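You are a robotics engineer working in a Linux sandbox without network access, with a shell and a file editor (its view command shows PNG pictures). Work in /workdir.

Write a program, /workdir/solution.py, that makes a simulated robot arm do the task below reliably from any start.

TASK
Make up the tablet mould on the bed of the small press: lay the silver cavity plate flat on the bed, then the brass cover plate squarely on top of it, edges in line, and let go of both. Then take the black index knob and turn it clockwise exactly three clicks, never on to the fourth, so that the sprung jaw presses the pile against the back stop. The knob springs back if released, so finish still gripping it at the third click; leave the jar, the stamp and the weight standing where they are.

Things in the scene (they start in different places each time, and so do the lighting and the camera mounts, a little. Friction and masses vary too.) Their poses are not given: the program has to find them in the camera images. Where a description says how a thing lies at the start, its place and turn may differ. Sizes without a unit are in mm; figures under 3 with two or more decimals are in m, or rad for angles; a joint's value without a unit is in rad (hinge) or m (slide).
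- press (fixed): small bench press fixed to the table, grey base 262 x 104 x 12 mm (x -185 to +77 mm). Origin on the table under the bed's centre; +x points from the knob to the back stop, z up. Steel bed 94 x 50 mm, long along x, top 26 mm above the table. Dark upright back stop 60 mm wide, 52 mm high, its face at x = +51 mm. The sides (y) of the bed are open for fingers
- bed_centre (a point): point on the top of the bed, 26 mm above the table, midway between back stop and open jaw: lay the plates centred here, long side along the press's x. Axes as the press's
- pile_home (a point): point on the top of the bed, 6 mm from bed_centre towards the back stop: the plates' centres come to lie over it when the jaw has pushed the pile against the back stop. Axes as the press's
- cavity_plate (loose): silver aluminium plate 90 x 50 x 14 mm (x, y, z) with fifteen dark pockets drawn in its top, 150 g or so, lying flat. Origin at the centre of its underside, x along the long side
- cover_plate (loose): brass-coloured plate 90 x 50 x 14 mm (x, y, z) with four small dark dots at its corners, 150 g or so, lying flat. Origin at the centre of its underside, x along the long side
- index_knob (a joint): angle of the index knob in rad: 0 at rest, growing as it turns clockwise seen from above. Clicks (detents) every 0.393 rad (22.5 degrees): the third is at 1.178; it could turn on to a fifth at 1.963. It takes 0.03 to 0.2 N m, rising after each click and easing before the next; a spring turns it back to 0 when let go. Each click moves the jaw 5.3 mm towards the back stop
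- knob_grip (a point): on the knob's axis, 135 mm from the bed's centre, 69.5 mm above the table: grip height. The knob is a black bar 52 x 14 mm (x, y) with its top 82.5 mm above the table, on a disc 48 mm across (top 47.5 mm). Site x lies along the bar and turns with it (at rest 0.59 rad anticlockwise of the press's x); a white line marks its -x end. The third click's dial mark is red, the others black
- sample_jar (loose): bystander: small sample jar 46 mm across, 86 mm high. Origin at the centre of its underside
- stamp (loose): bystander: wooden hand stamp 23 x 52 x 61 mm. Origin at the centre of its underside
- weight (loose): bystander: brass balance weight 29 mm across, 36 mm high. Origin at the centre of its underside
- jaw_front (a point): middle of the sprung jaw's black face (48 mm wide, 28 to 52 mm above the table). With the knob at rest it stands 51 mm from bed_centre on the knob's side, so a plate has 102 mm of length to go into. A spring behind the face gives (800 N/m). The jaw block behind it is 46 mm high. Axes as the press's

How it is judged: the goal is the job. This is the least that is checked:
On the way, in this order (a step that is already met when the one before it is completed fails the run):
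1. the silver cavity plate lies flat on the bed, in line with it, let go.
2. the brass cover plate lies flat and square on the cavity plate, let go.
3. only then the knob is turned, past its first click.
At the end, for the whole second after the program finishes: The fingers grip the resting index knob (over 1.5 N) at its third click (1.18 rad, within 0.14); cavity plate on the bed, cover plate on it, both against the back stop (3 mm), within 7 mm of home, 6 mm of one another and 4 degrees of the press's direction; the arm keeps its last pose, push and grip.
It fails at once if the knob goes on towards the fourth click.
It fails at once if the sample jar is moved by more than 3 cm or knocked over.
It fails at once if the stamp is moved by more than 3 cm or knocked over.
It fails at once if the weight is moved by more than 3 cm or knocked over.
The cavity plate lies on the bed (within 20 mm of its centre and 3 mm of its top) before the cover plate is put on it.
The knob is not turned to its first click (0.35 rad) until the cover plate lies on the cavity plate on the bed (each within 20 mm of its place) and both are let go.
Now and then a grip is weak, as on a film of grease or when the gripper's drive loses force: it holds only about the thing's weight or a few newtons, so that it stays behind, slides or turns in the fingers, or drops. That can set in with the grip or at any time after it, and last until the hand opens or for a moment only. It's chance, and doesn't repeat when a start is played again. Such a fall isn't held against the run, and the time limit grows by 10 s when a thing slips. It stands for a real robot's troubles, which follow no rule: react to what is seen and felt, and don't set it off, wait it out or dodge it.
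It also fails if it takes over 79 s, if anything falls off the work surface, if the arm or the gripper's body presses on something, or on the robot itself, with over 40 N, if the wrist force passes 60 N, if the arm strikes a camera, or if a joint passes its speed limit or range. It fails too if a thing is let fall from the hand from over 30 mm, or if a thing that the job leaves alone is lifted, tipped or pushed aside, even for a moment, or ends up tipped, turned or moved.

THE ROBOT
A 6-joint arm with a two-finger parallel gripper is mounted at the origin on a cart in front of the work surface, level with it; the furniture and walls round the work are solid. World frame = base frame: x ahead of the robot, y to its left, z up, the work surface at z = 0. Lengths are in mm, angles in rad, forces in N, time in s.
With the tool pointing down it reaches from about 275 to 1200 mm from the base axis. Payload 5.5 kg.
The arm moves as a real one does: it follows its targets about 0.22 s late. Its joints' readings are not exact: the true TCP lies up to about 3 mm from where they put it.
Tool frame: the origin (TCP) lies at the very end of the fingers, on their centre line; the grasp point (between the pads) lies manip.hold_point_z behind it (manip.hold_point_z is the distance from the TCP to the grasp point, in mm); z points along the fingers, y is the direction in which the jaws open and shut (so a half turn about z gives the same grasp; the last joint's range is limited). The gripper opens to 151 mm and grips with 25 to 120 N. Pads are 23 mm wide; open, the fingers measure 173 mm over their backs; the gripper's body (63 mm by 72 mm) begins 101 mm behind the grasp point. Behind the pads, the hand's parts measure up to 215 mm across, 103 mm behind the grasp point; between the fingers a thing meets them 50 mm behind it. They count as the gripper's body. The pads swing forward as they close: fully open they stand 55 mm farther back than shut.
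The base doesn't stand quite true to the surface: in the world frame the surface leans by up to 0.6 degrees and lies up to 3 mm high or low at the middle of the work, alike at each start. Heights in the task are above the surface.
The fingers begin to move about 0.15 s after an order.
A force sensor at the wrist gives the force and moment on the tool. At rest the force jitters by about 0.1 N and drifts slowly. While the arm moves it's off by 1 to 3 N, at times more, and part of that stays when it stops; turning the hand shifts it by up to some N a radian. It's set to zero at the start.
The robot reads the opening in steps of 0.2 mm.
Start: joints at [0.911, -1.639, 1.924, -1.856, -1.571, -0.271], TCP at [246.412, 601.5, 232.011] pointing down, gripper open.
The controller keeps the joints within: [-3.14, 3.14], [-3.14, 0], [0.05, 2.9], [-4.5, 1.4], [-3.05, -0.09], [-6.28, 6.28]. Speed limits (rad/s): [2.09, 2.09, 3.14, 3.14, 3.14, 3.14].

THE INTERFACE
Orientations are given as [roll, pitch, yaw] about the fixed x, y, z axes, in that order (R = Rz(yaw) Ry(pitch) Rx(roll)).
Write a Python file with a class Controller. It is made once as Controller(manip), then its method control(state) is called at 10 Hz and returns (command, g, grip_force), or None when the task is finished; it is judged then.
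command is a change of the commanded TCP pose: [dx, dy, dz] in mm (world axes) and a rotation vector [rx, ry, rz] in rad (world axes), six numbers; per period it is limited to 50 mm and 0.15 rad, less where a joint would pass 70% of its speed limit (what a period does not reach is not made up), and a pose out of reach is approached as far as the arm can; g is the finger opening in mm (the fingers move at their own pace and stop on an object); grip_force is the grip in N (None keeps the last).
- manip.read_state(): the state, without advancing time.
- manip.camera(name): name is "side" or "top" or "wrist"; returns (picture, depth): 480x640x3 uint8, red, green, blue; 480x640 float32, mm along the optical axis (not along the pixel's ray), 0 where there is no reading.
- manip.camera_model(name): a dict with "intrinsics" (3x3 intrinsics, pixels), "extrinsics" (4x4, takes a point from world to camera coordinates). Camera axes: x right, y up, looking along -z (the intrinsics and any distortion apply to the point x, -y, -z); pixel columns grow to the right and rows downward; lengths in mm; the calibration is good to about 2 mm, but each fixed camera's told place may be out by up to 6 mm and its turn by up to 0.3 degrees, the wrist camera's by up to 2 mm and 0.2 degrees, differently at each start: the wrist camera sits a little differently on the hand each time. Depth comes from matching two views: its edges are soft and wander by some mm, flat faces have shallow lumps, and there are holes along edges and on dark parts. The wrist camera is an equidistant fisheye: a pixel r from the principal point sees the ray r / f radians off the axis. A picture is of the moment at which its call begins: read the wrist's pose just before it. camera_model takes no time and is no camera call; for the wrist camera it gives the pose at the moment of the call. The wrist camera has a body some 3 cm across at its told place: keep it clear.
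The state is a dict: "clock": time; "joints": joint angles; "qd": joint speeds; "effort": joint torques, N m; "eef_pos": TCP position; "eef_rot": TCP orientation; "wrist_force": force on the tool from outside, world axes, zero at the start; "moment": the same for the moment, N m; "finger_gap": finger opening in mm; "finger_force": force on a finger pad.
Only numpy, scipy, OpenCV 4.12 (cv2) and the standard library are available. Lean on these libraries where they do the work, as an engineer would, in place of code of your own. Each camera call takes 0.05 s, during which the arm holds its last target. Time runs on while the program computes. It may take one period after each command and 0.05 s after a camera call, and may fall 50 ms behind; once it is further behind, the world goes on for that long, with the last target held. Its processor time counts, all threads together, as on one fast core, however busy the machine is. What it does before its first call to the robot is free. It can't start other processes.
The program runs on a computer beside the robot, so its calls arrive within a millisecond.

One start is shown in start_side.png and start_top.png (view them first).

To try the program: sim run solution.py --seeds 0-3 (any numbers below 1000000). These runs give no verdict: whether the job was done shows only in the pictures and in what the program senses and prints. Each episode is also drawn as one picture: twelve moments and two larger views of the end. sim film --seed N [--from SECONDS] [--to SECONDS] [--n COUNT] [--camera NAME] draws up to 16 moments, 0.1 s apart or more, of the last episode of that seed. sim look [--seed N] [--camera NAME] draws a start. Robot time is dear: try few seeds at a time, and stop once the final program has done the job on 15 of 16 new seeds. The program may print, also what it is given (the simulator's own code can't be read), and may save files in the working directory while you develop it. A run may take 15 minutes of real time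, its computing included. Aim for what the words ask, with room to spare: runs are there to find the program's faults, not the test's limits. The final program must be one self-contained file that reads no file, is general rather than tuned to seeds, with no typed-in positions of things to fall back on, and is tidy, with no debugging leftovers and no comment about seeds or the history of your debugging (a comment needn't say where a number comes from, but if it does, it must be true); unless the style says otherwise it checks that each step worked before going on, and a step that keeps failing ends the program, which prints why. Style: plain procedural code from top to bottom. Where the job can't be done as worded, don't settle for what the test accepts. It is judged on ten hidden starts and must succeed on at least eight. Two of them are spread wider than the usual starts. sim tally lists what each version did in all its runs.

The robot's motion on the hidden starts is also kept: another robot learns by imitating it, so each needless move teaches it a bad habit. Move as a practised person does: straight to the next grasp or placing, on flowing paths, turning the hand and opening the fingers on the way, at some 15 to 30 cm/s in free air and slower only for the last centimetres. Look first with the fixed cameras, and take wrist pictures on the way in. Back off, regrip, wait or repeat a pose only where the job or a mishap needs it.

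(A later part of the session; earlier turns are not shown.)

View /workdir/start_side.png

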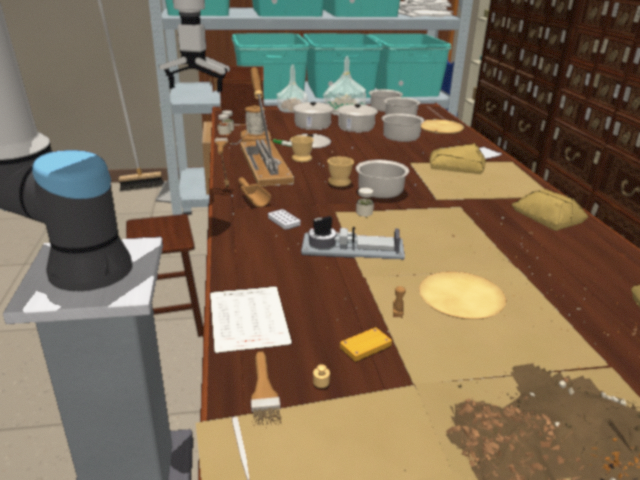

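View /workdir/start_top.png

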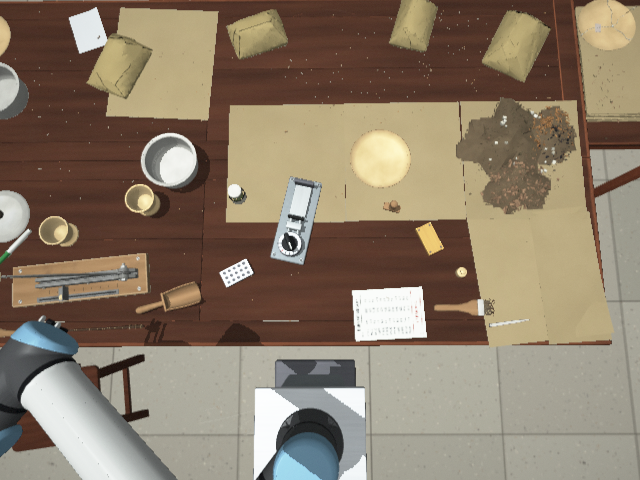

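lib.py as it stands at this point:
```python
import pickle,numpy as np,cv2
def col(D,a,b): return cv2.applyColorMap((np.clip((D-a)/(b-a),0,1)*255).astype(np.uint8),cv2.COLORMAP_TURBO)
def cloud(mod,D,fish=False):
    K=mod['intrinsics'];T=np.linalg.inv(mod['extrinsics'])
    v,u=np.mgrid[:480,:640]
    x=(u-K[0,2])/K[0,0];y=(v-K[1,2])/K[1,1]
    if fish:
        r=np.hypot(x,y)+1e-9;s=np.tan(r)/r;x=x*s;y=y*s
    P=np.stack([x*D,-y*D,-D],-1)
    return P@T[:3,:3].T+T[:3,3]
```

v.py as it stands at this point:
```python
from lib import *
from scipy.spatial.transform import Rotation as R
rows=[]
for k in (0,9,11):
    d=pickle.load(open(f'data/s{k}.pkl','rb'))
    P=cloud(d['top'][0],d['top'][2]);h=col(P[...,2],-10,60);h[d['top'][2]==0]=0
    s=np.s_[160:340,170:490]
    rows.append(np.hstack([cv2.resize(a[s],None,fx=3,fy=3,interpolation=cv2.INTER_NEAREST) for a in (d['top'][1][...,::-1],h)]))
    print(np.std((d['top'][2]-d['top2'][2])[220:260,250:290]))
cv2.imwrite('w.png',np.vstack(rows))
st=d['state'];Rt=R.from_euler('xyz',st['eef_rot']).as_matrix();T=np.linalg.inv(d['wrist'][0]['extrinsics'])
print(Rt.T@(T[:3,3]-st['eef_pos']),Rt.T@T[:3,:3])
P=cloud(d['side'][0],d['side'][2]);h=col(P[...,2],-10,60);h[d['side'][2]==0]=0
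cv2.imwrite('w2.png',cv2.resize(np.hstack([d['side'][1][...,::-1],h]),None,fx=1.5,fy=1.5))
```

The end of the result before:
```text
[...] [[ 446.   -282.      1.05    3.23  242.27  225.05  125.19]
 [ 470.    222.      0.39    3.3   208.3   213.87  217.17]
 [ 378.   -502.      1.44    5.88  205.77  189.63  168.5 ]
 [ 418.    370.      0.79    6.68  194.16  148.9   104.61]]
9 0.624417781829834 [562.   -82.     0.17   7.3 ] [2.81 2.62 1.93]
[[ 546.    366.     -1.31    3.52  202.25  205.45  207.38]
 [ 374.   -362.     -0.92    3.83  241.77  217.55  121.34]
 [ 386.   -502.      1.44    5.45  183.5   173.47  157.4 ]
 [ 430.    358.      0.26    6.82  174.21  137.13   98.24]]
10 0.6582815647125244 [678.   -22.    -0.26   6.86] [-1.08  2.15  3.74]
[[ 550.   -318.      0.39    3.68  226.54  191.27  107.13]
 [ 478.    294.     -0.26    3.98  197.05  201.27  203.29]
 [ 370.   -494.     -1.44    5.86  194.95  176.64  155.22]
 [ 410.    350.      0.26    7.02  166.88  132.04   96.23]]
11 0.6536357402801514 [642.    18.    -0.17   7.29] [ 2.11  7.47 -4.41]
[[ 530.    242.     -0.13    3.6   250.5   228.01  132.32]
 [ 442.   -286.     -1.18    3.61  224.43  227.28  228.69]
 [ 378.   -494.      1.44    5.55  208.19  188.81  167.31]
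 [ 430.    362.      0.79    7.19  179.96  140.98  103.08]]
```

```bash
cd /workdir; mkdir -p ex; cat > ex1.py <<'E'
import numpy as np, pickle, cv2
from scipy.spatial.transform import Rotation as R
E
sed -n '2,100p' lib.py >> ex1.py; sed -n '2,/^if __name__/p' top.py | sed '$d' >> ex1.py; cat >> ex1.py <<'E'
def job(m):
    log=[];pics=[]
    r=detect(m.camera_model('top'),*m.camera('top'))
    st=m.read_state();cur=np.r_[st['eef_pos'],st['eef_rot'][2]];G=[150.]
    def pic(tag):
        pics.append((tag,m.read_state(),m.camera_model('wrist'),*m.camera('wrist')))
    def step(d,tag=''):
        cur[:]+=d;log.append((tag,cur.copy(),m.read_state()));return ([d[0],d[1],d[2],0,0,d[3]],G[0],40)
    def move(t,T,tag,every=0):
        d=np.array(t)-cur;n=int(T*10);s=(1-np.cos(np.linspace(0,np.pi,n+1)))/2
        for i in range(n):
            if every and i%every==every-1: pic(tag+str(i))
            yield step(d*(s[i+1]-s[i]),tag)
    def wait(n,tag=''):
        for i in range(n): yield step(np.zeros(4),tag)
    cs=sorted(r['c'][:2],key=lambda c:c[4]-c[6]);p=cs[0];pr=r['press'];print(r)
    G[0]=75
    yield from move([p[0],p[1],90,p[2]],3.5,'go',5)
    yield from wait(5);pic('above')
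    yield from move([p[0]+90,p[1]+20,60,p[2]],1,'side')
    for g in (75,50,30,14,0):
        G[0]=g;yield from wait(10,'g');pic('gap%d'%g)
    for g in (14,50,75):
        G[0]=g
        yield from move([*cur[:2],10,p[2]],1,'dn');yield from wait(5)
        f0=m.read_state()['wrist_force'][2]
        while m.read_state()['wrist_force'][2]-f0<4 and cur[2]>-20: yield step(np.array([0,0,-.6,0]),'touch%d'%g)
        yield from wait(6,'touch%d'%g)
        yield from move([*cur[:2],20,p[2]],.6,'up')
    yield from move([*cur[:2],60,p[2]],.6,'up')
    yield from move([p[0],p[1],45,p[2]],1,'back');yield from wait(5);pic('above45')
    yield from move([p[0],p[1],0,p[2]],1.2,'down');yield from wait(4);pic('at')
    G[0]=30;yield from wait(12,'close');pic('closed')
    yield from move([p[0],p[1],100,p[2]],1.2,'lift',6)
    yield from move([pr[0],pr[1],80,pr[2]],2.5,'carry',5);yield from wait(5);pic('overbed')
    yield from move([p[0],p[1],80,p[2]],2,'ret')
    yield from move([p[0],p[1],1,p[2]],1.5,'ret');yield from wait(4);G[0]=75;yield from wait(8,'open')
    yield from move([p[0],p[1],120,p[2]],1,'ret');G[0]=40
    yield from move([pr[0],pr[1],120,pr[2]],2,'ret');yield from wait(4);pic('empty')
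    yield from move([pr[0]-135*np.cos(pr[2]),pr[1]-135*np.sin(pr[2]),110,pr[2]+.59],1.5,'kn',5);yield from wait(4);pic('knob')
    pickle.dump((r,log,pics),open('/workdir/ex/e1.pkl','wb'))
class Controller:
    def __init__(s,m): s.g=job(m)
    def control(s,st): return next(s.g,None)
E
sim run ex1.py --seeds 0; cat > v.py <<'E'
from lib import *
r,log,pics=pickle.load(open('ex/e1.pkl','rb'))
np.set_printoptions(precision=1,suppress=True,linewidth=170)
for t,c,s in log:
    if t[:5] in('touch','close','open','lift','go'): print(t,round(s['clock'],2),c[:3],s['eef_pos'],s['wrist_force'],s['finger_gap'],round(s['finger_force'],1))
ims=[]
for p in pics:
    a=p[3][...,::-1].copy();cv2.putText(a,p[0],(5,25),0,1,(0,255,0),2);ims.append(a)
while len(ims)%9: ims.append(ims[0]*0)
for j in range(len(ims)//9):
  cv2.imwrite(f'm{j}.png',np.vstack([np.hstack(ims[9*j+i*3:9*j+i*3+3]) for i in range(3)]))
print(len(pics))
E
python3 v.py
```

```text
seed 0: stopped at 41.68 s: the force at the wrist passed 60 N (41.68 s, 0.56 s of it while the program computed)
  peaks (forces smoothed over 0.04 s; joint_speed as a share of its limit): {'wrist_N': 60.02, 'joint_speed': 0.54}
  printed:
    {'press': (np.float64(634.0), np.float64(-70.0), np.float64(-0.2617993877991494), np.float32(6.803876)), 'c': [(np.float64(574.0), np.float64(250.0), np.float64(0.0), np.float32(3.0493357), np.float32(251.94543), np.float32(237.47958), np.float32(143.86208)), (np.float64(502.0), np.float64(-334.0), np.float64(1.4398966328953218), np.float32(3.4669323), np.float32(211.02501), np.float32(214.1405), np.float32(214.78241)), (np.float64(382.0), np.float64(-498.0), np.float64(-1.4398966328953218), np.float32(5.686621), np.float32(195.94853), np.float32(180.892), np.float32(160.73642)), (np.float64(862.0), np.float64(-318.0), np.float64(-0.7853981633974483), np.float32(7.3220778), np.float32(207.47403), np.float32(190.01314), np.float32(145.4654))], 'pl': array([1.13028314e-03, 3.44617973e-03, 5.81877791e+00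])}
seed 0 drawn, picture: /workdir/pics/film_13_0.png
1 run
Traceback (most recent call last):
  File "/workdir/v.py", line 2, in <module>
    r,log,pics=pickle.load(open('ex/e1.pkl','rb'))
                           ~~~~^^^^^^^^^^^^^^^^^^
FileNotFoundError: [Errno 2] No such file or directory: 'ex/e1.pkl'
```

View /workdir/pics/film_13_0.png

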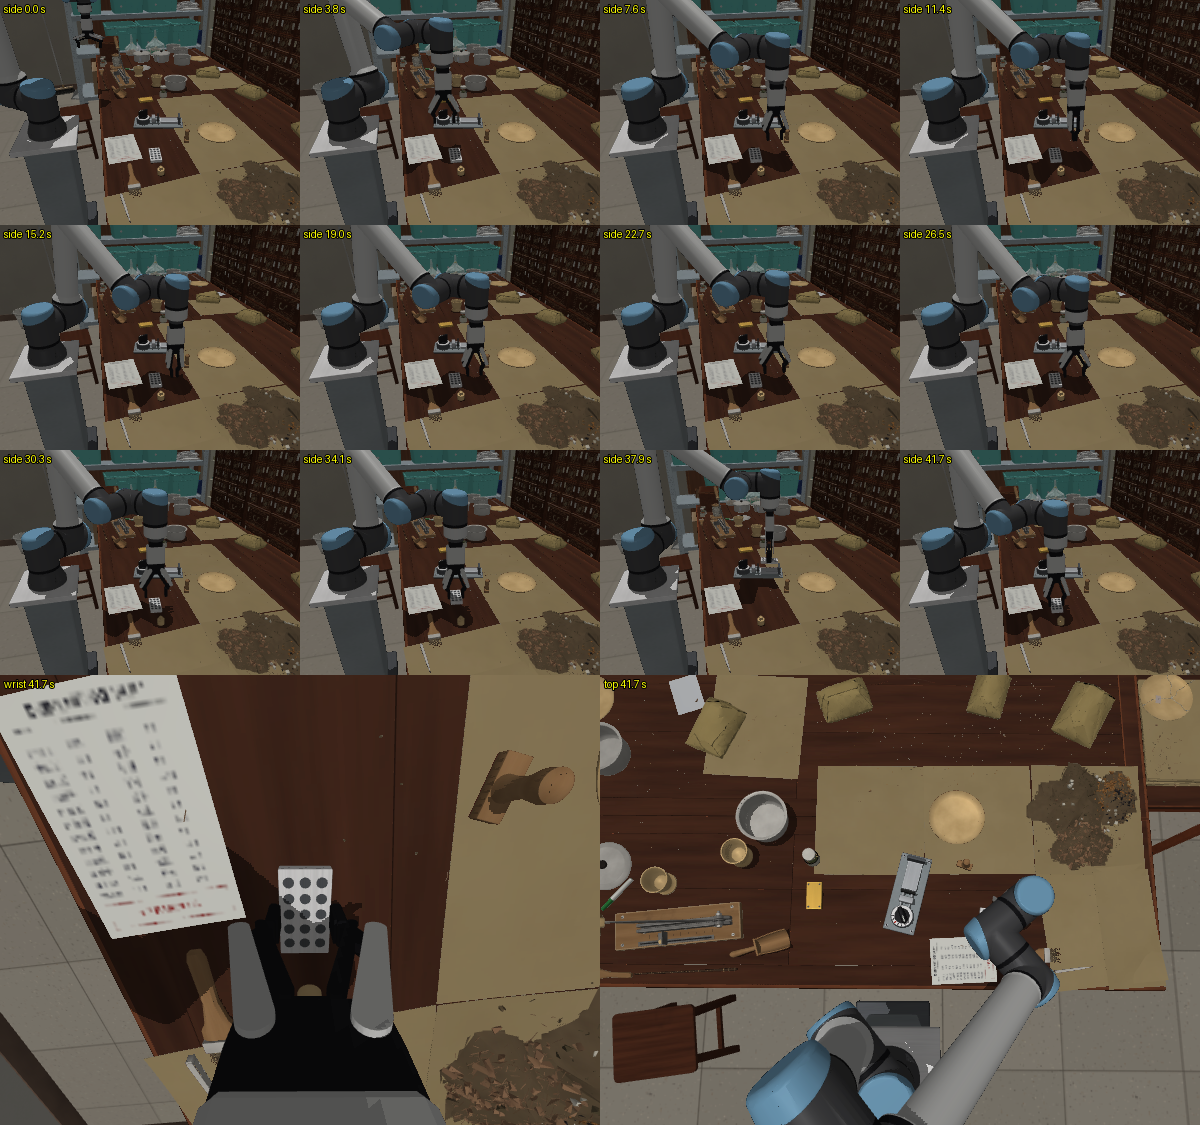

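```bash
cd /workdir; python3 - <<'E'
s=open('ex1.py').read()
s=s.replace("""    yield from move([p[0],p[1],1,p[2]],1.5,'ret');yield from wait(4);G""","""    pickle.dump((r,log,pics),open('/workdir/ex/e1.pkl','wb'))
    yield from move([p[0],p[1],10,p[2]],1.5,'touchret');yield from wait(4);pic('ret')
    f0=m.read_state()['wrist_force'][2]
    while m.read_state()['wrist_force'][2]-f0<4 and cur[2]>-20: yield step(np.array([0,0,-.5,0]),'touchp')
    yield from wait(5,'touchp');G""")
s=s.replace("p[1],0,p[2]],1.2","p[1],3,p[2]],1.2").replace(";print(r)","")
open('ex1.py','w').write(s)
E
sim run ex1.py --seeds 0; python3 v.py
```

```text
seed 0: ran (51.52 s, 0.57 s of it while the program computed)
  peaks (forces smoothed over 0.04 s; joint_speed as a share of its limit): {'wrist_N': 56.88, 'joint_speed': 0.54}
seed 0 drawn, picture: /workdir/pics/film_14_0.png
1 run
go 0.62 [246.9 599.6 231.7] [246.4 601.5 232. ] [ 0.  -0.   0.1] 150.72 0.0
go 0.72 [248.5 594.  230.9] [246.5 601.4 232. ] [-0.1  0.1  0. ] 150.72 0.0
go 0.82 [251.  584.6 229.5] [246.7 600.6 231.9] [-0.5  0.4  0.2] 146.30400000000003 0.0
go 0.92 [254.6 571.7 227.5] [247.5 597.8 231.5] [-0.3  0.5 -0.4] 134.4 0.0
go 1.07 [259.1 555.2 225. ] [250.2 588.1 230. ] [-0.2  1.1  0.1] 109.632 0.0
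go 1.17 [264.5 535.3 222. ] [252.6 579.5 228.7] [-0.   0.6 -0.4] 89.664 0.0
go 1.27 [270.8 512.2 218.5] [255.6 568.7 227.1] [-0.6  1.1 -0. ] 75.264 0.0
go 1.37 [278.  486.  214.5] [259.9 553.8 225. ] [-0.4  2.1 -0.4] 75.072 0.0
go 1.47 [285.9 457.  210.1] [265.2 535.  222.2] [-0.2  0.8 -0.2] 75.072 0.0
go 1.62 [294.5 425.4 205.3] [275.2 500.2 217.2] [-0.2  0.8  0.6] 75.072 0.0
go 1.72 [303.8 391.4 200.1] [281.4 477.4 213.7] [ 0.1  1.6 -0.1] 75.072 0.0
go 1.82 [313.7 355.4 194.7] [288.  453.7 210.2] [-0.6  1.4 -0.5] 75.072 0.0
go 1.92 [324.  317.6 188.9] [296.2 425.3 206. ] [0.5 0.8 0.5] 75.072 0.0
go 2.02 [334.7 278.3 183. ] [305.5 393.  201.3] [-0.1  0.5  0.2] 75.072 0.0
go 2.17 [345.8 237.8 176.8] [320.7 339.7 193.3] [-0.4 -0.4 -0.4] 75.072 0.0
go 2.27 [357.1 196.5 170.5] [329.3 307.2 188.1] [-0.5  1.   0.6] 75.072 0.0
go 2.37 [368.5 154.7 164.2] [338.1 275.4 183.2] [-1.   1.1 -0.2] 75.072 0.0
go 2.47 [379.9 112.8 157.8] [348.4 239.4 177.6] [-0.4  1.1  0.2] 75.072 0.0
go 2.57 [391.4  71.  151.5] [359.5 200.6 171.6] [-0.2  0.1  0.6] 75.072 0.0
go 2.72 [402.6  29.7 145.2] [376.7 139.9 162.1] [ 0.7  1.1 -1.3] 75.072 0.0
go 2.82 [413.7 -10.8 139.1] [385.9 104.  156.5] [-0.1  0.5 -0.2] 75.072 0.0
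go 2.92 [424.4 -50.1 133.1] [394.8  70.4 151.4] [ 0.7  0.7 -0.2] 75.072 0.0
go 3.02 [434.8 -87.9 127.4] [405.1  33.9 145.9] [-1.  -1.5  1.3] 75.072 0.0
go 3.12 [ 444.6 -123.9  121.9] [415.6  -4.1 140.2] [ 0.3  0.4 -0.5] 75.072 0.0
go 3.27 [ 453.9 -157.9  116.7] [431.  -61.1 131.8] [ 0.5 -0.7  0.7] 75.072 0.0
go 3.37 [ 462.5 -189.5  111.9] [439.1 -93.7 126.9] [-0.3 -1.  -0.2] 75.072 0.0
go 3.47 [ 470.4 -218.5  107.5] [ 446.5 -122.9  122.5] [-0.4  0.3 -0. ] 75.072 0.0
go 3.57 [ 477.6 -244.7  103.6] [ 454.6 -153.1  118.1] [-0.1 -1.2 -0.2] 75.072 0.0
go 3.67 [ 483.9 -267.8  100.1] [ 462.6 -183.2  113.6] [-0.6 -0.3 -0.4] 75.072 0.0
go 3.82 [ 489.3 -287.7   97. ] [ 473.6 -225.1  107.3] [ 1.1 -0.5 -0.2] 75.072 0.0
go 3.92 [ 493.9 -304.2   94.5] [ 479.3 -247.4  103.7] [ 0.2 -0.3 -0.9] 75.072 0.0
go 4.02 [ 497.4 -317.1   92.6] [ 484.1 -266.1  100.7] [-0.5  0.7  0.4] 75.072 0.0
go 4.12 [ 499.9 -326.5   91.1] [ 488.8 -283.8   98. ] [ 0.3 -0.9  0.1] 75.072 0.0
go 4.22 [ 501.5 -332.1   90.3] [ 493.  -299.5   95.5] [ 0.1 -1.1  0.4] 75.072 0.0
go 4.37 [ 502. -334.   90.] [ 497.7 -317.7   92.6] [-0.6 -0.3 -0.5] 75.072 0.0
touch14 12.77 [ 592.  -314.     9.4] [ 592.  -314.    10.1] [-0.1  0.1  0.1] 14.016 0.0
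touch14 12.87 [ 592.  -314.     8.8] [ 592. -314.   10.] [-0.1  0.1  0.1] 14.016 0.0
touch14 12.97 [ 592.  -314.     8.2] [ 592.  -314.     9.8] [-0.   0.   0.3] 14.016 0.0
touch14 13.07 [ 592.  -314.     7.6] [ 592.  -314.     9.3] [0.1 0.2 0.2] 14.016 0.0
touch14 13.17 [ 592. -314.    7.] [ 592.  -314.     8.8] [-0.2  0.2  0.3] 14.016 0.0
touch14 13.27 [ 592.  -314.     6.4] [ 592.  -314.     8.3] [-0.3  0.1 -0. ] 14.016 0.0
touch14 13.37 [ 592.  -314.     5.8] [ 592.  -314.     7.7] [-0.3  0.1  0.1] 14.016 0.0
touch14 13.47 [ 592.  -314.     5.2] [ 592.  -314.     7.1] [-0.5  0.3  0.1] 14.016 0.0
touch14 13.57 [ 592.  -314.     4.6] [ 592.  -314.     6.5] [-0.5  0.2  0. ] 14.016 0.0
touch14 13.67 [ 592. -314.    4.] [ 592.  -314.     5.9] [-0.2  0.   0. ] 14.016 0.0
touch14 13.77 [ 592.  -314.     3.4] [ 592.  -314.     5.3] [-0.2  0.1  0.2] 14.016 0.0
touch14 13.87 [ 592.  -314.     2.8] [ 592.  -314.     4.7] [-0.4  0.1  0.2] 14.016 0.0
touch14 13.97 [ 592.  -314.     2.2] [ 592.  -314.     4.1] [-0.6  0.1  0.3] 14.016 0.0
touch14 14.07 [ 592.  -314.     1.6] [ 592.  -314.     3.5] [-0.3  0.3  0.2] 14.016 0.0
touch14 14.17 [ 592. -314.    1.] [ 592.  -314.     2.9] [-0.3  0.3  0.2] 14.016 0.0
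touch14 14.27 [ 592.  -314.     0.4] [ 592.  -314.     2.3] [-0.4 -0.1  0.1] 14.016 0.0
touch14 14.37 [ 592.  -314.    -0.2] [ 592.  -314.     1.7] [-0.4  0.1  0.1] 14.016 0.0
touch14 14.47 [ 592.  -314.    -0.8] [ 592.  -314.     1.1] [-0.2  0.   0.2] 14.016 0.0
touch14 14.57 [ 592.  -314.    -1.4] [ 592.  -314.     0.5] [-0.3 -0.1  0.2] 14.016 0.0
touch14 14.67 [ 592. -314.   -2.] [ 592.  -314.    -0.1] [-0.2  0.   0.1] 14.016 0.0
touch14 14.77 [ 592.  -314.    -2.6] [ 592.  -314.    -0.7] [-0.2  0.2  0.2] 14.016 0.0
touch14 14.87 [ 592.  -314.    -3.2] [ 592.  -314.    -1.3] [-0.3  0.  -0.1] 14.016 0.0
touch14 14.97 [ 592.  -314.    -3.2] [ 592.1 -314.1   -1.8] [-4.5  4.  13. ] 14.016 6.5
touch14 15.07 [ 592.  -314.    -3.2] [ 592.2 -314.1   -1.9] [-10.3   9.1  27.3] 14.016 13.6
touch14 15.17 [ 592.  -314.    -3.2] [ 592.2 -314.1   -1.9] [-13.5  11.6  34.4] 14.016 17.2
touch14 15.27 [ 592.  -314.    -3.2] [ 592.3 -314.1   -1.9] [-14.7  12.6  37.4] 14.016 18.6
touch14 15.37 [ 592.  -314.    -3.2] [ 592.3 -314.1   -2. ] [-15.3  13.1  38.6] 14.016 19.2
touch14 15.47 [ 592.  -314.    -3.2] [ 592.3 -314.1   -1.9] [-15.4  13.2  39.1] 14.016 19.5
touch50 17.67 [ 592.  -314.     9.4] [ 592. -314.   10.] [-0.3 -0.2 -0. ] 49.92 0.0
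touch50 17.77 [ 592.  -314.     8.8] [ 592. -314.   10.] [-0.4 -0.1 -0.1] 49.92 0.0
touch50 17.87 [ 592.  -314.     8.2] [ 592.  -314.     9.8] [-0.3 -0.   0. ] 49.92 0.0
touch50 17.97 [ 592.  -314.     7.6] [ 592.  -314.     9.3] [-0.3  0.1  0.1] 49.92 0.0
touch50 18.07 [ 592. -314.    7.] [ 592.  -314.     8.8] [-0.2  0.3  0.2] 49.92 0.0
touch50 18.17 [ 592.  -314.     6.4] [ 592.  -314.     8.3] [-0.1  0.1 -0. ] 49.92 0.0
touch50 18.27 [ 592.  -314.     5.8] [ 592.  -314.     7.7] [-0.3  0.1 -0.1] 49.92 0.0
touch50 18.37 [ 592.  -314.     5.2] [ 592.  -314.     7.1] [-0.2 -0.1  0.2] 49.92 0.0
touch50 18.47 [ 592.  -314.     4.6] [ 592.  -314.     6.5] [-0.1 -0.1 -0. ] 49.92 0.0
touch50 18.57 [ 592. -314.    4.] [ 592.  -314.     5.9] [-0.3  0.1  0.3] 49.92 0.0
touch50 18.67 [ 592.  -314.     3.4] [ 592.  -314.     5.3] [-0.3  0.1 -0. ] 49.92 0.0
touch50 18.77 [ 592.  -314.     2.8] [ 592.  -314.     4.7] [-0.4  0.1  0.1] 49.92 0.0
touch50 18.87 [ 592.  -314.     2.2] [ 592.  -314.     4.1] [-0.2  0.2  0. ] 49.92 0.0
touch50 18.97 [ 592.  -314.     1.6] [ 592.  -314.     3.5] [-0.2  0.1 -0. ] 49.92 0.0
touch50 19.07 [ 592. -314.    1.] [ 592.  -314.     2.9] [-0.3 -0.1 -0. ] 49.92 0.0
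touch50 19.17 [ 592.  -314.     0.4] [ 592.  -314.     2.3] [-0.1  0.1  0.1] 49.92 0.0
touch50 19.27 [ 592.  -314.    -0.2] [ 592.  -314.     1.7] [-0.4  0.2  0. ] 49.92 0.0
touch50 19.37 [ 592.  -314.    -0.8] [ 592.  -314.     1.1] [-0.4  0.  -0.2] 49.92 0.0
touch50 19.47 [ 592.  -314.    -1.4] [ 592.  -314.     0.5] [-0.4  0.1 -0. ] 49.92 0.0
touch50 19.57 [ 592. -314.   -2.] [ 592.  -314.    -0.1] [-0.   0.1  0.1] 49.92 0.0
touch50 19.67 [ 592.  -314.    -2.6] [ 592.  -314.    -0.7] [-0.3  0.4  0. ] 49.92 0.0
touch50 19.77 [ 592.  -314.    -3.2] [ 592.  -314.    -1.3] [-0.1  0.1  0.3] 49.92 0.0
touch50 19.87 [ 592.  -314.    -3.8] [ 592.  -314.    -1.9] [-0.3 -0.1  0. ] 49.92 0.0
touch50 19.97 [ 592.  -314.    -4.4] [ 592.  -314.    -2.5] [-0.2 -0.   0.3] 49.92 0.0
touch50 20.07 [ 592. -314.   -5.] [ 592.  -314.    -3.1] [-0.1  0.2 -0. ] 49.92 0.0
touch50 20.17 [ 592.  -314.    -5.6] [ 592.  -314.    -3.7] [-0.2  0.1  0.2] 49.92 0.0
touch50 20.27 [ 592.  -314.    -6.2] [ 592.  -314.    -4.3] [-0.2  0.   0.1] 49.92 0.0
touch50 20.37 [ 592.  -314.    -6.8] [ 592.  -314.    -4.9] [-0.3 -0.1  0.2] 49.92 0.0
touch50 20.47 [ 592.  -314.    -7.4] [ 592.  -314.    -5.5] [-0.8  0.5  3.7] 49.92 2.2
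touch50 20.57 [ 592.  -314.    -7.4] [ 592.1 -314.1   -5.7] [-8.8  7.6 23.2] 50.112 11.6
touch50 20.67 [ 592.  -314.    -7.4] [ 592.2 -314.1   -5.8] [-14.7  12.8  38. ] 50.112 19.0
touch50 20.77 [ 592.  -314.    -7.4] [ 592.2 -314.2   -5.8] [-17.9  15.3  45.4] 50.112 22.7
touch50 20.87 [ 592.  -314.    -7.4] [ 592.2 -314.2   -5.8] [-19.3  16.4  48.4] 50.112 24.2
touch50 20.97 [ 592.  -314.    -7.4] [ 592.2 -314.2   -5.8] [-19.8  16.8  49.7] 50.112 24.8
touch50 21.07 [ 592.  -314.    -7.4] [ 592.2 -314.2   -5.9] [-20.   17.   50.2] 50.112 25.1
touch75 23.27 [ 592.  -314.     9.4] [ 592. -314.   10.] [-0.2  0.1  0.1] 75.072 0.0
touch75 23.37 [ 592.  -314.     8.8] [ 592. -314.   10.] [-0.2  0.1  0.3] 75.072 0.0
touch75 23.47 [ 592.  -314.     8.2] [ 592.  -314.     9.8] [-0.3 -0.   0.2] 75.072 0.0
touch75 23.57 [ 592.  -314.     7.6] [ 592.  -314.     9.3] [-0.   0.1  0.1] 75.072 0.0
touch75 23.67 [ 592. -314.    7.] [ 592.  -314.     8.8] [-0.5  0.  -0. ] 75.072 0.0
touch75 23.77 [ 592.  -314.     6.4] [ 592.  -314.     8.3] [-0.3  0.2  0.2] 75.072 0.0
touch75 23.87 [ 592.  -314.     5.8] [ 592.  -314.     7.7] [-0.3  0.1  0.1] 75.072 0.0
touch75 23.97 [ 592.  -314.     5.2] [ 592.  -314.     7.1] [-0.2  0.1 -0. ] 75.072 0.0
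touch75 24.07 [ 592.  -314.     4.6] [ 592.  -314.     6.5] [-0.3  0.2 -0.2] 75.072 0.0
touch75 24.17 [ 592. -314.    4.] [ 592.  -314.     5.9] [-0.2  0.1  0.1] 75.072 0.0
touch75 24.27 [ 592.  -314.     3.4] [ 592.  -314.     5.3] [-0.   0.1  0.2] 75.072 0.0
touch75 24.37 [ 592.  -314.     2.8] [ 592.  -314.     4.7] [-0.2  0.1  0.2] 75.072 0.0
touch75 24.47 [ 592.  -314.     2.2] [ 592.  -314.     4.1] [-0.4 -0.1  0.3] 75.072 0.0
touch75 24.57 [ 592.  -314.     1.6] [ 592.  -314.     3.5] [-0.2  0.3  0.3] 75.072 0.0
touch75 24.67 [ 592. -314.    1.] [ 592.  -314.     2.9] [-0.4  0.3  0.2] 75.072 0.0
touch75 24.77 [ 592.  -314.     0.4] [ 592.  -314.     2.3] [-0.5  0.1  0.1] 75.072 0.0
touch75 24.87 [ 592.  -314.    -0.2] [ 592.  -314.     1.7] [-0.3  0.2  0. ] 75.072 0.0
touch75 24.97 [ 592.  -314.    -0.8] [ 592.  -314.     1.1] [-0.4  0.2  0.1] 75.072 0.0
touch75 25.07 [ 592.  -314.    -1.4] [ 592.  -314.     0.5] [-0.1  0.1  0. ] 75.072 0.0
touch75 25.17 [ 592. -314.   -2.] [ 592.  -314.    -0.1] [-0.2  0.1 -0. ] 75.072 0.0
touch75 25.27 [ 592.  -314.    -2.6] [ 592.  -314.    -0.7] [-0.2 -0.1  0. ] 75.072 0.0
touch75 25.37 [ 592.  -314.    -3.2] [ 592.  -314.    -1.3] [-0.3  0.1  0.2] 75.072 0.0
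touch75 25.47 [ 592.  -314.    -3.8] [ 592.  -314.    -1.9] [-0.1  0.2  0.1] 75.072 0.0
touch75 25.57 [ 592.  -314.    -4.4] [ 592.  -314.    -2.5] [-0.1 -0.  -0. ] 75.072 0.0
touch75 25.67 [ 592. -314.   -5.] [ 592.  -314.    -3.1] [-0.3  0.1  0.2] 75.072 0.0
touch75 25.77 [ 592.  -314.    -5.6] [ 592.  -314.    -3.7] [-0.2  0.2  0.5] 75.072 0.0
touch75 25.87 [ 592.  -314.    -6.2] [ 592.  -314.    -4.3] [-0.2  0.1  0.2] 75.072 0.0
touch75 25.97 [ 592.  -314.    -6.8] [ 592.  -314.    -4.9] [-0.3  0.1  0.4] 75.072 0.0
touch75 26.07 [ 592.  -314.    -7.4] [ 592.  -314.    -5.5] [-0.2 -0.   0.4] 75.072 0.0
touch75 26.17 [ 592. -314.   -8.] [ 592.  -314.    -6.1] [-0.2  0.   0. ] 75.072 0.0
touch75 26.27 [ 592.  -314.    -8.6] [ 592.  -314.    -6.7] [-0.3  0.1  0. ] 75.072 0.0
touch75 26.37 [ 592.  -314.    -9.2] [ 592.  -314.    -7.3] [-0.3 -0.2  0.1] 75.072 0.0
touch75 26.47 [ 592.  -314.    -9.8] [ 592.  -314.    -7.9] [-0.1 -0.1  0.1] 75.072 0.0
touch75 26.57 [ 592.  -314.   -10.4] [ 592.  -314.    -8.5] [-0.3 -0.1  0.1] 75.072 0.0
touch75 26.67 [ 592. -314.  -11.] [ 592.  -314.    -9.1] [-0.2  0.2  0.1] 75.072 0.0
touch75 26.77 [ 592.  -314.   -11.6] [ 592.  -314.    -9.7] [-0.2 -0.1 -0.1] 75.072 0.0
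touch75 26.87 [ 592.  -314.   -12.2] [ 592.  -314.   -10.3] [-0.6  0.   0. ] 75.072 0.0
touch75 26.97 [ 592.  -314.   -12.8] [ 592.  -314.   -10.9] [-0.6  0.2  1.1] 75.072 0.6
touch75 27.07 [ 592.  -314.   -12.8] [ 592.1 -314.1  -11.1] [-9.   7.4 22.5] 75.072 11.2
touch75 27.17 [ 592.  -314.   -12.8] [ 592.1 -314.1  -11.2] [-15.2  12.5  37.6] 75.072 18.8
touch75 27.27 [ 592.  -314.   -12.8] [ 592.2 -314.2  -11.3] [-18.3  15.3  45.1] 75.072 22.5
touch75 27.37 [ 592.  -314.   -12.8] [ 592.2 -314.1  -11.3] [-19.6  16.3  48. ] 75.072 24.0
touch75 27.47 [ 592.  -314.   -12.8] [ 592.2 -314.2  -11.3] [-20.2  16.8  49.4] 75.072 24.7
touch75 27.57 [ 592.  -314.   -12.8] [ 592.2 -314.2  -11.3] [-20.4  16.9  50. ] 75.072 24.9
close 32.07 [ 502. -334.    3.] [ 502.  -334.     3.1] [-0.1  0.2  0.1] 75.072 0.0
close 32.17 [ 502. -334.    3.] [ 502. -334.    3.] [-0.1  0.2  0.2] 75.072 0.0
close 32.27 [ 502. -334.    3.] [ 502. -334.    3.] [-0.2  0.1  0. ] 68.736 0.0
close 32.37 [ 502. -334.    3.] [ 501.9 -334.     3. ] [-0.7  0.1  0. ] 52.8 0.0
close 32.47 [ 502. -334.    3.] [ 502.4 -334.4    3.5] [-0.4  1.1  7.2] 47.808 41.2
close 32.57 [ 502. -334.    3.] [ 502.4 -334.4    3.4] [-0.5  1.3  7.3] 47.808 41.2
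close 32.67 [ 502. -334.    3.] [ 502.4 -334.4    3.5] [-0.3  1.2  7.1] 47.808 41.2
close 32.77 [ 502. -334.    3.] [ 502.4 -334.4    3.5] [-0.3  1.2  7. ] 47.808 41.2
close 32.87 [ 502. -334.    3.] [ 502.4 -334.4    3.5] [-0.3  1.3  7.3] 47.808 41.2
close 32.97 [ 502. -334.    3.] [ 502.4 -334.4    3.5] [-0.4  1.2  7.2] 47.808 41.2
close 33.07 [ 502. -334.    3.] [ 502.4 -334.4    3.5] [-0.4  1.3  7.2] 47.808 41.2
close 33.17 [ 502. -334.    3.] [ 502.4 -334.4    3.5] [-0.4  1.2  7.2] 47.808 41.2
lift 33.32 [ 502.  -334.     4.7] [ 502.4 -334.4    3.5] [-0.4  1.1  7.3] 47.808 41.2
lift 33.42 [ 502.  -334.     9.5] [ 502.4 -334.4    3.5] [ 0.7 -0.2  3.5] 47.808 40.9
lift 33.52 [ 502.  -334.    17.2] [ 502.  -334.     3.8] [-0.5  0.3 -2. ] 47.616 41.6
lift 33.62 [ 502.  -334.    27.2] [ 501.8 -333.8    6. ] [ 0.1  0.5 -2.2] 47.616 41.6
lift 33.72 [ 502.  -334.    38.9] [ 501.8 -333.8   10.7] [-0.3  0.3 -2.1] 47.616 41.6
lift 33.87 [ 502.  -334.    51.5] [ 501.9 -333.9   22.3] [ 0.1  0.  -1.5] 47.616 41.6
lift 33.97 [ 502.  -334.    64.1] [ 502.  -334.    30.9] [-0.2  0.  -1.4] 47.616 41.6
lift 34.07 [ 502.  -334.    75.7] [ 501.9 -333.9   39.9] [-0.1  0.  -2.1] 47.616 41.6
lift 34.17 [ 502.  -334.    85.8] [ 502.  -334.    50.7] [-0.7 -0.2 -1.8] 47.616 41.6
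lift 34.27 [ 502.  -334.    93.5] [ 502.  -334.1   62.1] [-0.2 -0.4 -1.5] 47.616 41.6
lift 34.37 [ 502.  -334.    98.3] [ 502.1 -334.1   73.1] [-0.3 -0.2 -0.7] 47.616 41.6
lift 34.52 [ 502. -334.  100.] [ 502.1 -334.1   86.8] [ 0.2  0.7 -0.7] 47.616 41.6
touchret 39.92 [ 502.  -334.    79.2] [ 507.2 -323.9   79.9] [ 0.1 -0.5 -1.3] 47.616 41.6
touchret 40.02 [ 502. -334.   77.] [ 504.5 -329.1   79.8] [-0.5 -0.2 -1.4] 47.616 41.6
touchret 40.12 [ 502.  -334.    73.3] [ 503.1 -331.8   79.5] [-0.5 -0.2 -1.3] 47.616 41.6
touchret 40.22 [ 502.  -334.    68.4] [ 502.4 -333.    78.4] [-0.4  0.1 -0.9] 47.616 41.6
touchret 40.32 [ 502.  -334.    62.5] [ 502.2 -333.6   76.2] [-0.3  0.3 -1.3] 47.616 41.6
touchret 40.42 [ 502.  -334.    55.8] [ 502.1 -333.8   72.7] [-0.2  0.1 -1. ] 47.616 41.6
touchret 40.52 [ 502.  -334.    48.7] [ 502.  -333.9   68.1] [ 0.1 -0.1 -0.9] 47.616 41.6
touchret 40.62 [ 502.  -334.    41.3] [ 502.  -334.    62.5] [-0.2  0.2 -1.3] 47.616 41.6
touchret 40.72 [ 502.  -334.    34.2] [ 502.  -334.    56.1] [-0.1 -0.6 -1. ] 47.616 41.6
touchret 40.82 [ 502.  -334.    27.5] [ 502.  -334.    49.3] [-0.3  0.2 -1.1] 47.616 41.6
touchret 40.92 [ 502.  -334.    21.6] [ 502.  -334.    42.2] [ 0.1  0.2 -1.5] 47.616 41.6
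touchret 41.02 [ 502.  -334.    16.7] [ 502.  -334.    35.3] [-0.1 -0.  -1.7] 47.616 41.6
touchret 41.12 [ 502. -334.   13.] [ 501.9 -333.9   28.8] [-0.6  0.4 -1.4] 47.616 41.6
touchret 41.22 [ 502.  -334.    10.8] [ 501.9 -333.9   23. ] [-0.4  0.  -1.4] 47.616 41.6
touchret 41.32 [ 502. -334.   10.] [ 501.9 -333.9   18.1] [ 0.2  0.3 -1.8] 47.616 41.6
touchp 41.87 [ 502.  -334.     9.5] [ 501.9 -333.9   10. ] [-0.3  0.2 -1.3] 47.616 41.6
touchp 41.97 [ 502. -334.    9.] [ 501.9 -333.9    9.9] [-0.2  0.1 -1.3] 47.616 41.6
touchp 42.07 [ 502.  -334.     8.5] [ 501.9 -333.9    9.7] [-0.1  0.3 -1.3] 47.616 41.6
touchp 42.17 [ 502. -334.    8.] [ 501.9 -333.9    9.3] [-0.1  0.  -1.4] 47.616 41.6
touchp 42.27 [ 502.  -334.     7.5] [ 501.9 -333.9    8.9] [-0.1  0.1 -1.3] 47.616 41.6
touchp 42.37 [ 502. -334.    7.] [ 501.9 -333.9    8.4] [-0.2  0.  -1.3] 47.616 41.6
touchp 42.47 [ 502.  -334.     6.5] [ 501.9 -333.9    8. ] [-0.2 -0.  -1.4] 47.616 41.6
touchp 42.57 [ 502. -334.    6.] [ 501.9 -333.9    7.4] [-0.4 -0.  -1.3] 47.616 41.6
touchp 42.67 [ 502.  -334.     5.5] [ 501.9 -333.9    7. ] [-0.1 -0.  -1.3] 47.616 41.6
touchp 42.77 [ 502. -334.    5.] [ 501.9 -333.9    6.4] [-0.   0.1 -1.3] 47.616 41.6
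touchp 42.87 [ 502.  -334.     4.5] [ 501.9 -333.9    5.9] [ 0.   0.3 -1.4] 47.616 41.6
touchp 42.97 [ 502. -334.    4.] [ 501.9 -333.9    5.4] [-0.2  0.3 -1.4] 47.616 41.6
touchp 43.07 [ 502.  -334.     3.5] [ 501.9 -333.9    4.9] [-0.2  0.2 -1.2] 47.616 41.6
touchp 43.17 [ 502. -334.    3.] [ 501.9 -333.9    4.4] [-0.   0.2 -1.4] 47.616 41.6
touchp 43.27 [ 502.  -334.     2.5] [ 501.9 -333.9    3.9] [-0.2  0.1 -1.3] 47.616 41.6
touchp 43.37 [ 502.  -334.     2.5] [ 501.9 -334.     3.5] [-1.4  1.7  5. ] 47.616 42.2
touchp 43.47 [ 502.  -334.     2.5] [ 502.2 -334.3    3.4] [-2.5  3.  11.8] 47.616 42.9
touchp 43.57 [ 502.  -334.     2.5] [ 502.4 -334.5    3.4] [-3.2  3.7 15.4] 47.616 43.2
touchp 43.67 [ 502.  -334.     2.5] [ 502.5 -334.6    3.4] [-3.4  3.9 17. ] 47.616 43.3
touchp 43.77 [ 502.  -334.     2.5] [ 502.5 -334.6    3.4] [-3.6  4.1 17.5] 47.616 43.4
open 43.87 [ 502.  -334.     2.5] [ 502.5 -334.6    3.4] [-3.7  4.1 17.9] 47.616 43.4
open 43.97 [ 502.  -334.     2.5] [ 502.5 -334.6    3.4] [-3.8  4.3 18. ] 47.616 43.4
open 44.07 [ 502.  -334.     2.5] [ 502.3 -334.3    2.9] [-0.3  0.1 -0.1] 54.144000000000005 0.0
open 44.17 [ 502.  -334.     2.5] [ 502.  -334.     2.5] [-0.2  0.3  0.1] 70.08 0.0
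open 44.27 [ 502.  -334.     2.5] [ 502.  -334.     2.5] [-0.3  0.2 -0. ] 75.072 0.0
open 44.37 [ 502.  -334.     2.5] [ 502.  -334.     2.5] [-0.2  0.2 -0.1] 75.072 0.0
open 44.47 [ 502.  -334.     2.5] [ 502.  -334.     2.5] [-0.3  0.1 -0. ] 75.072 0.0
open 44.57 [ 502.  -334.     2.5] [ 502.  -334.     2.5] [-0.3  0.2 -0. ] 75.072 0.0
30
```

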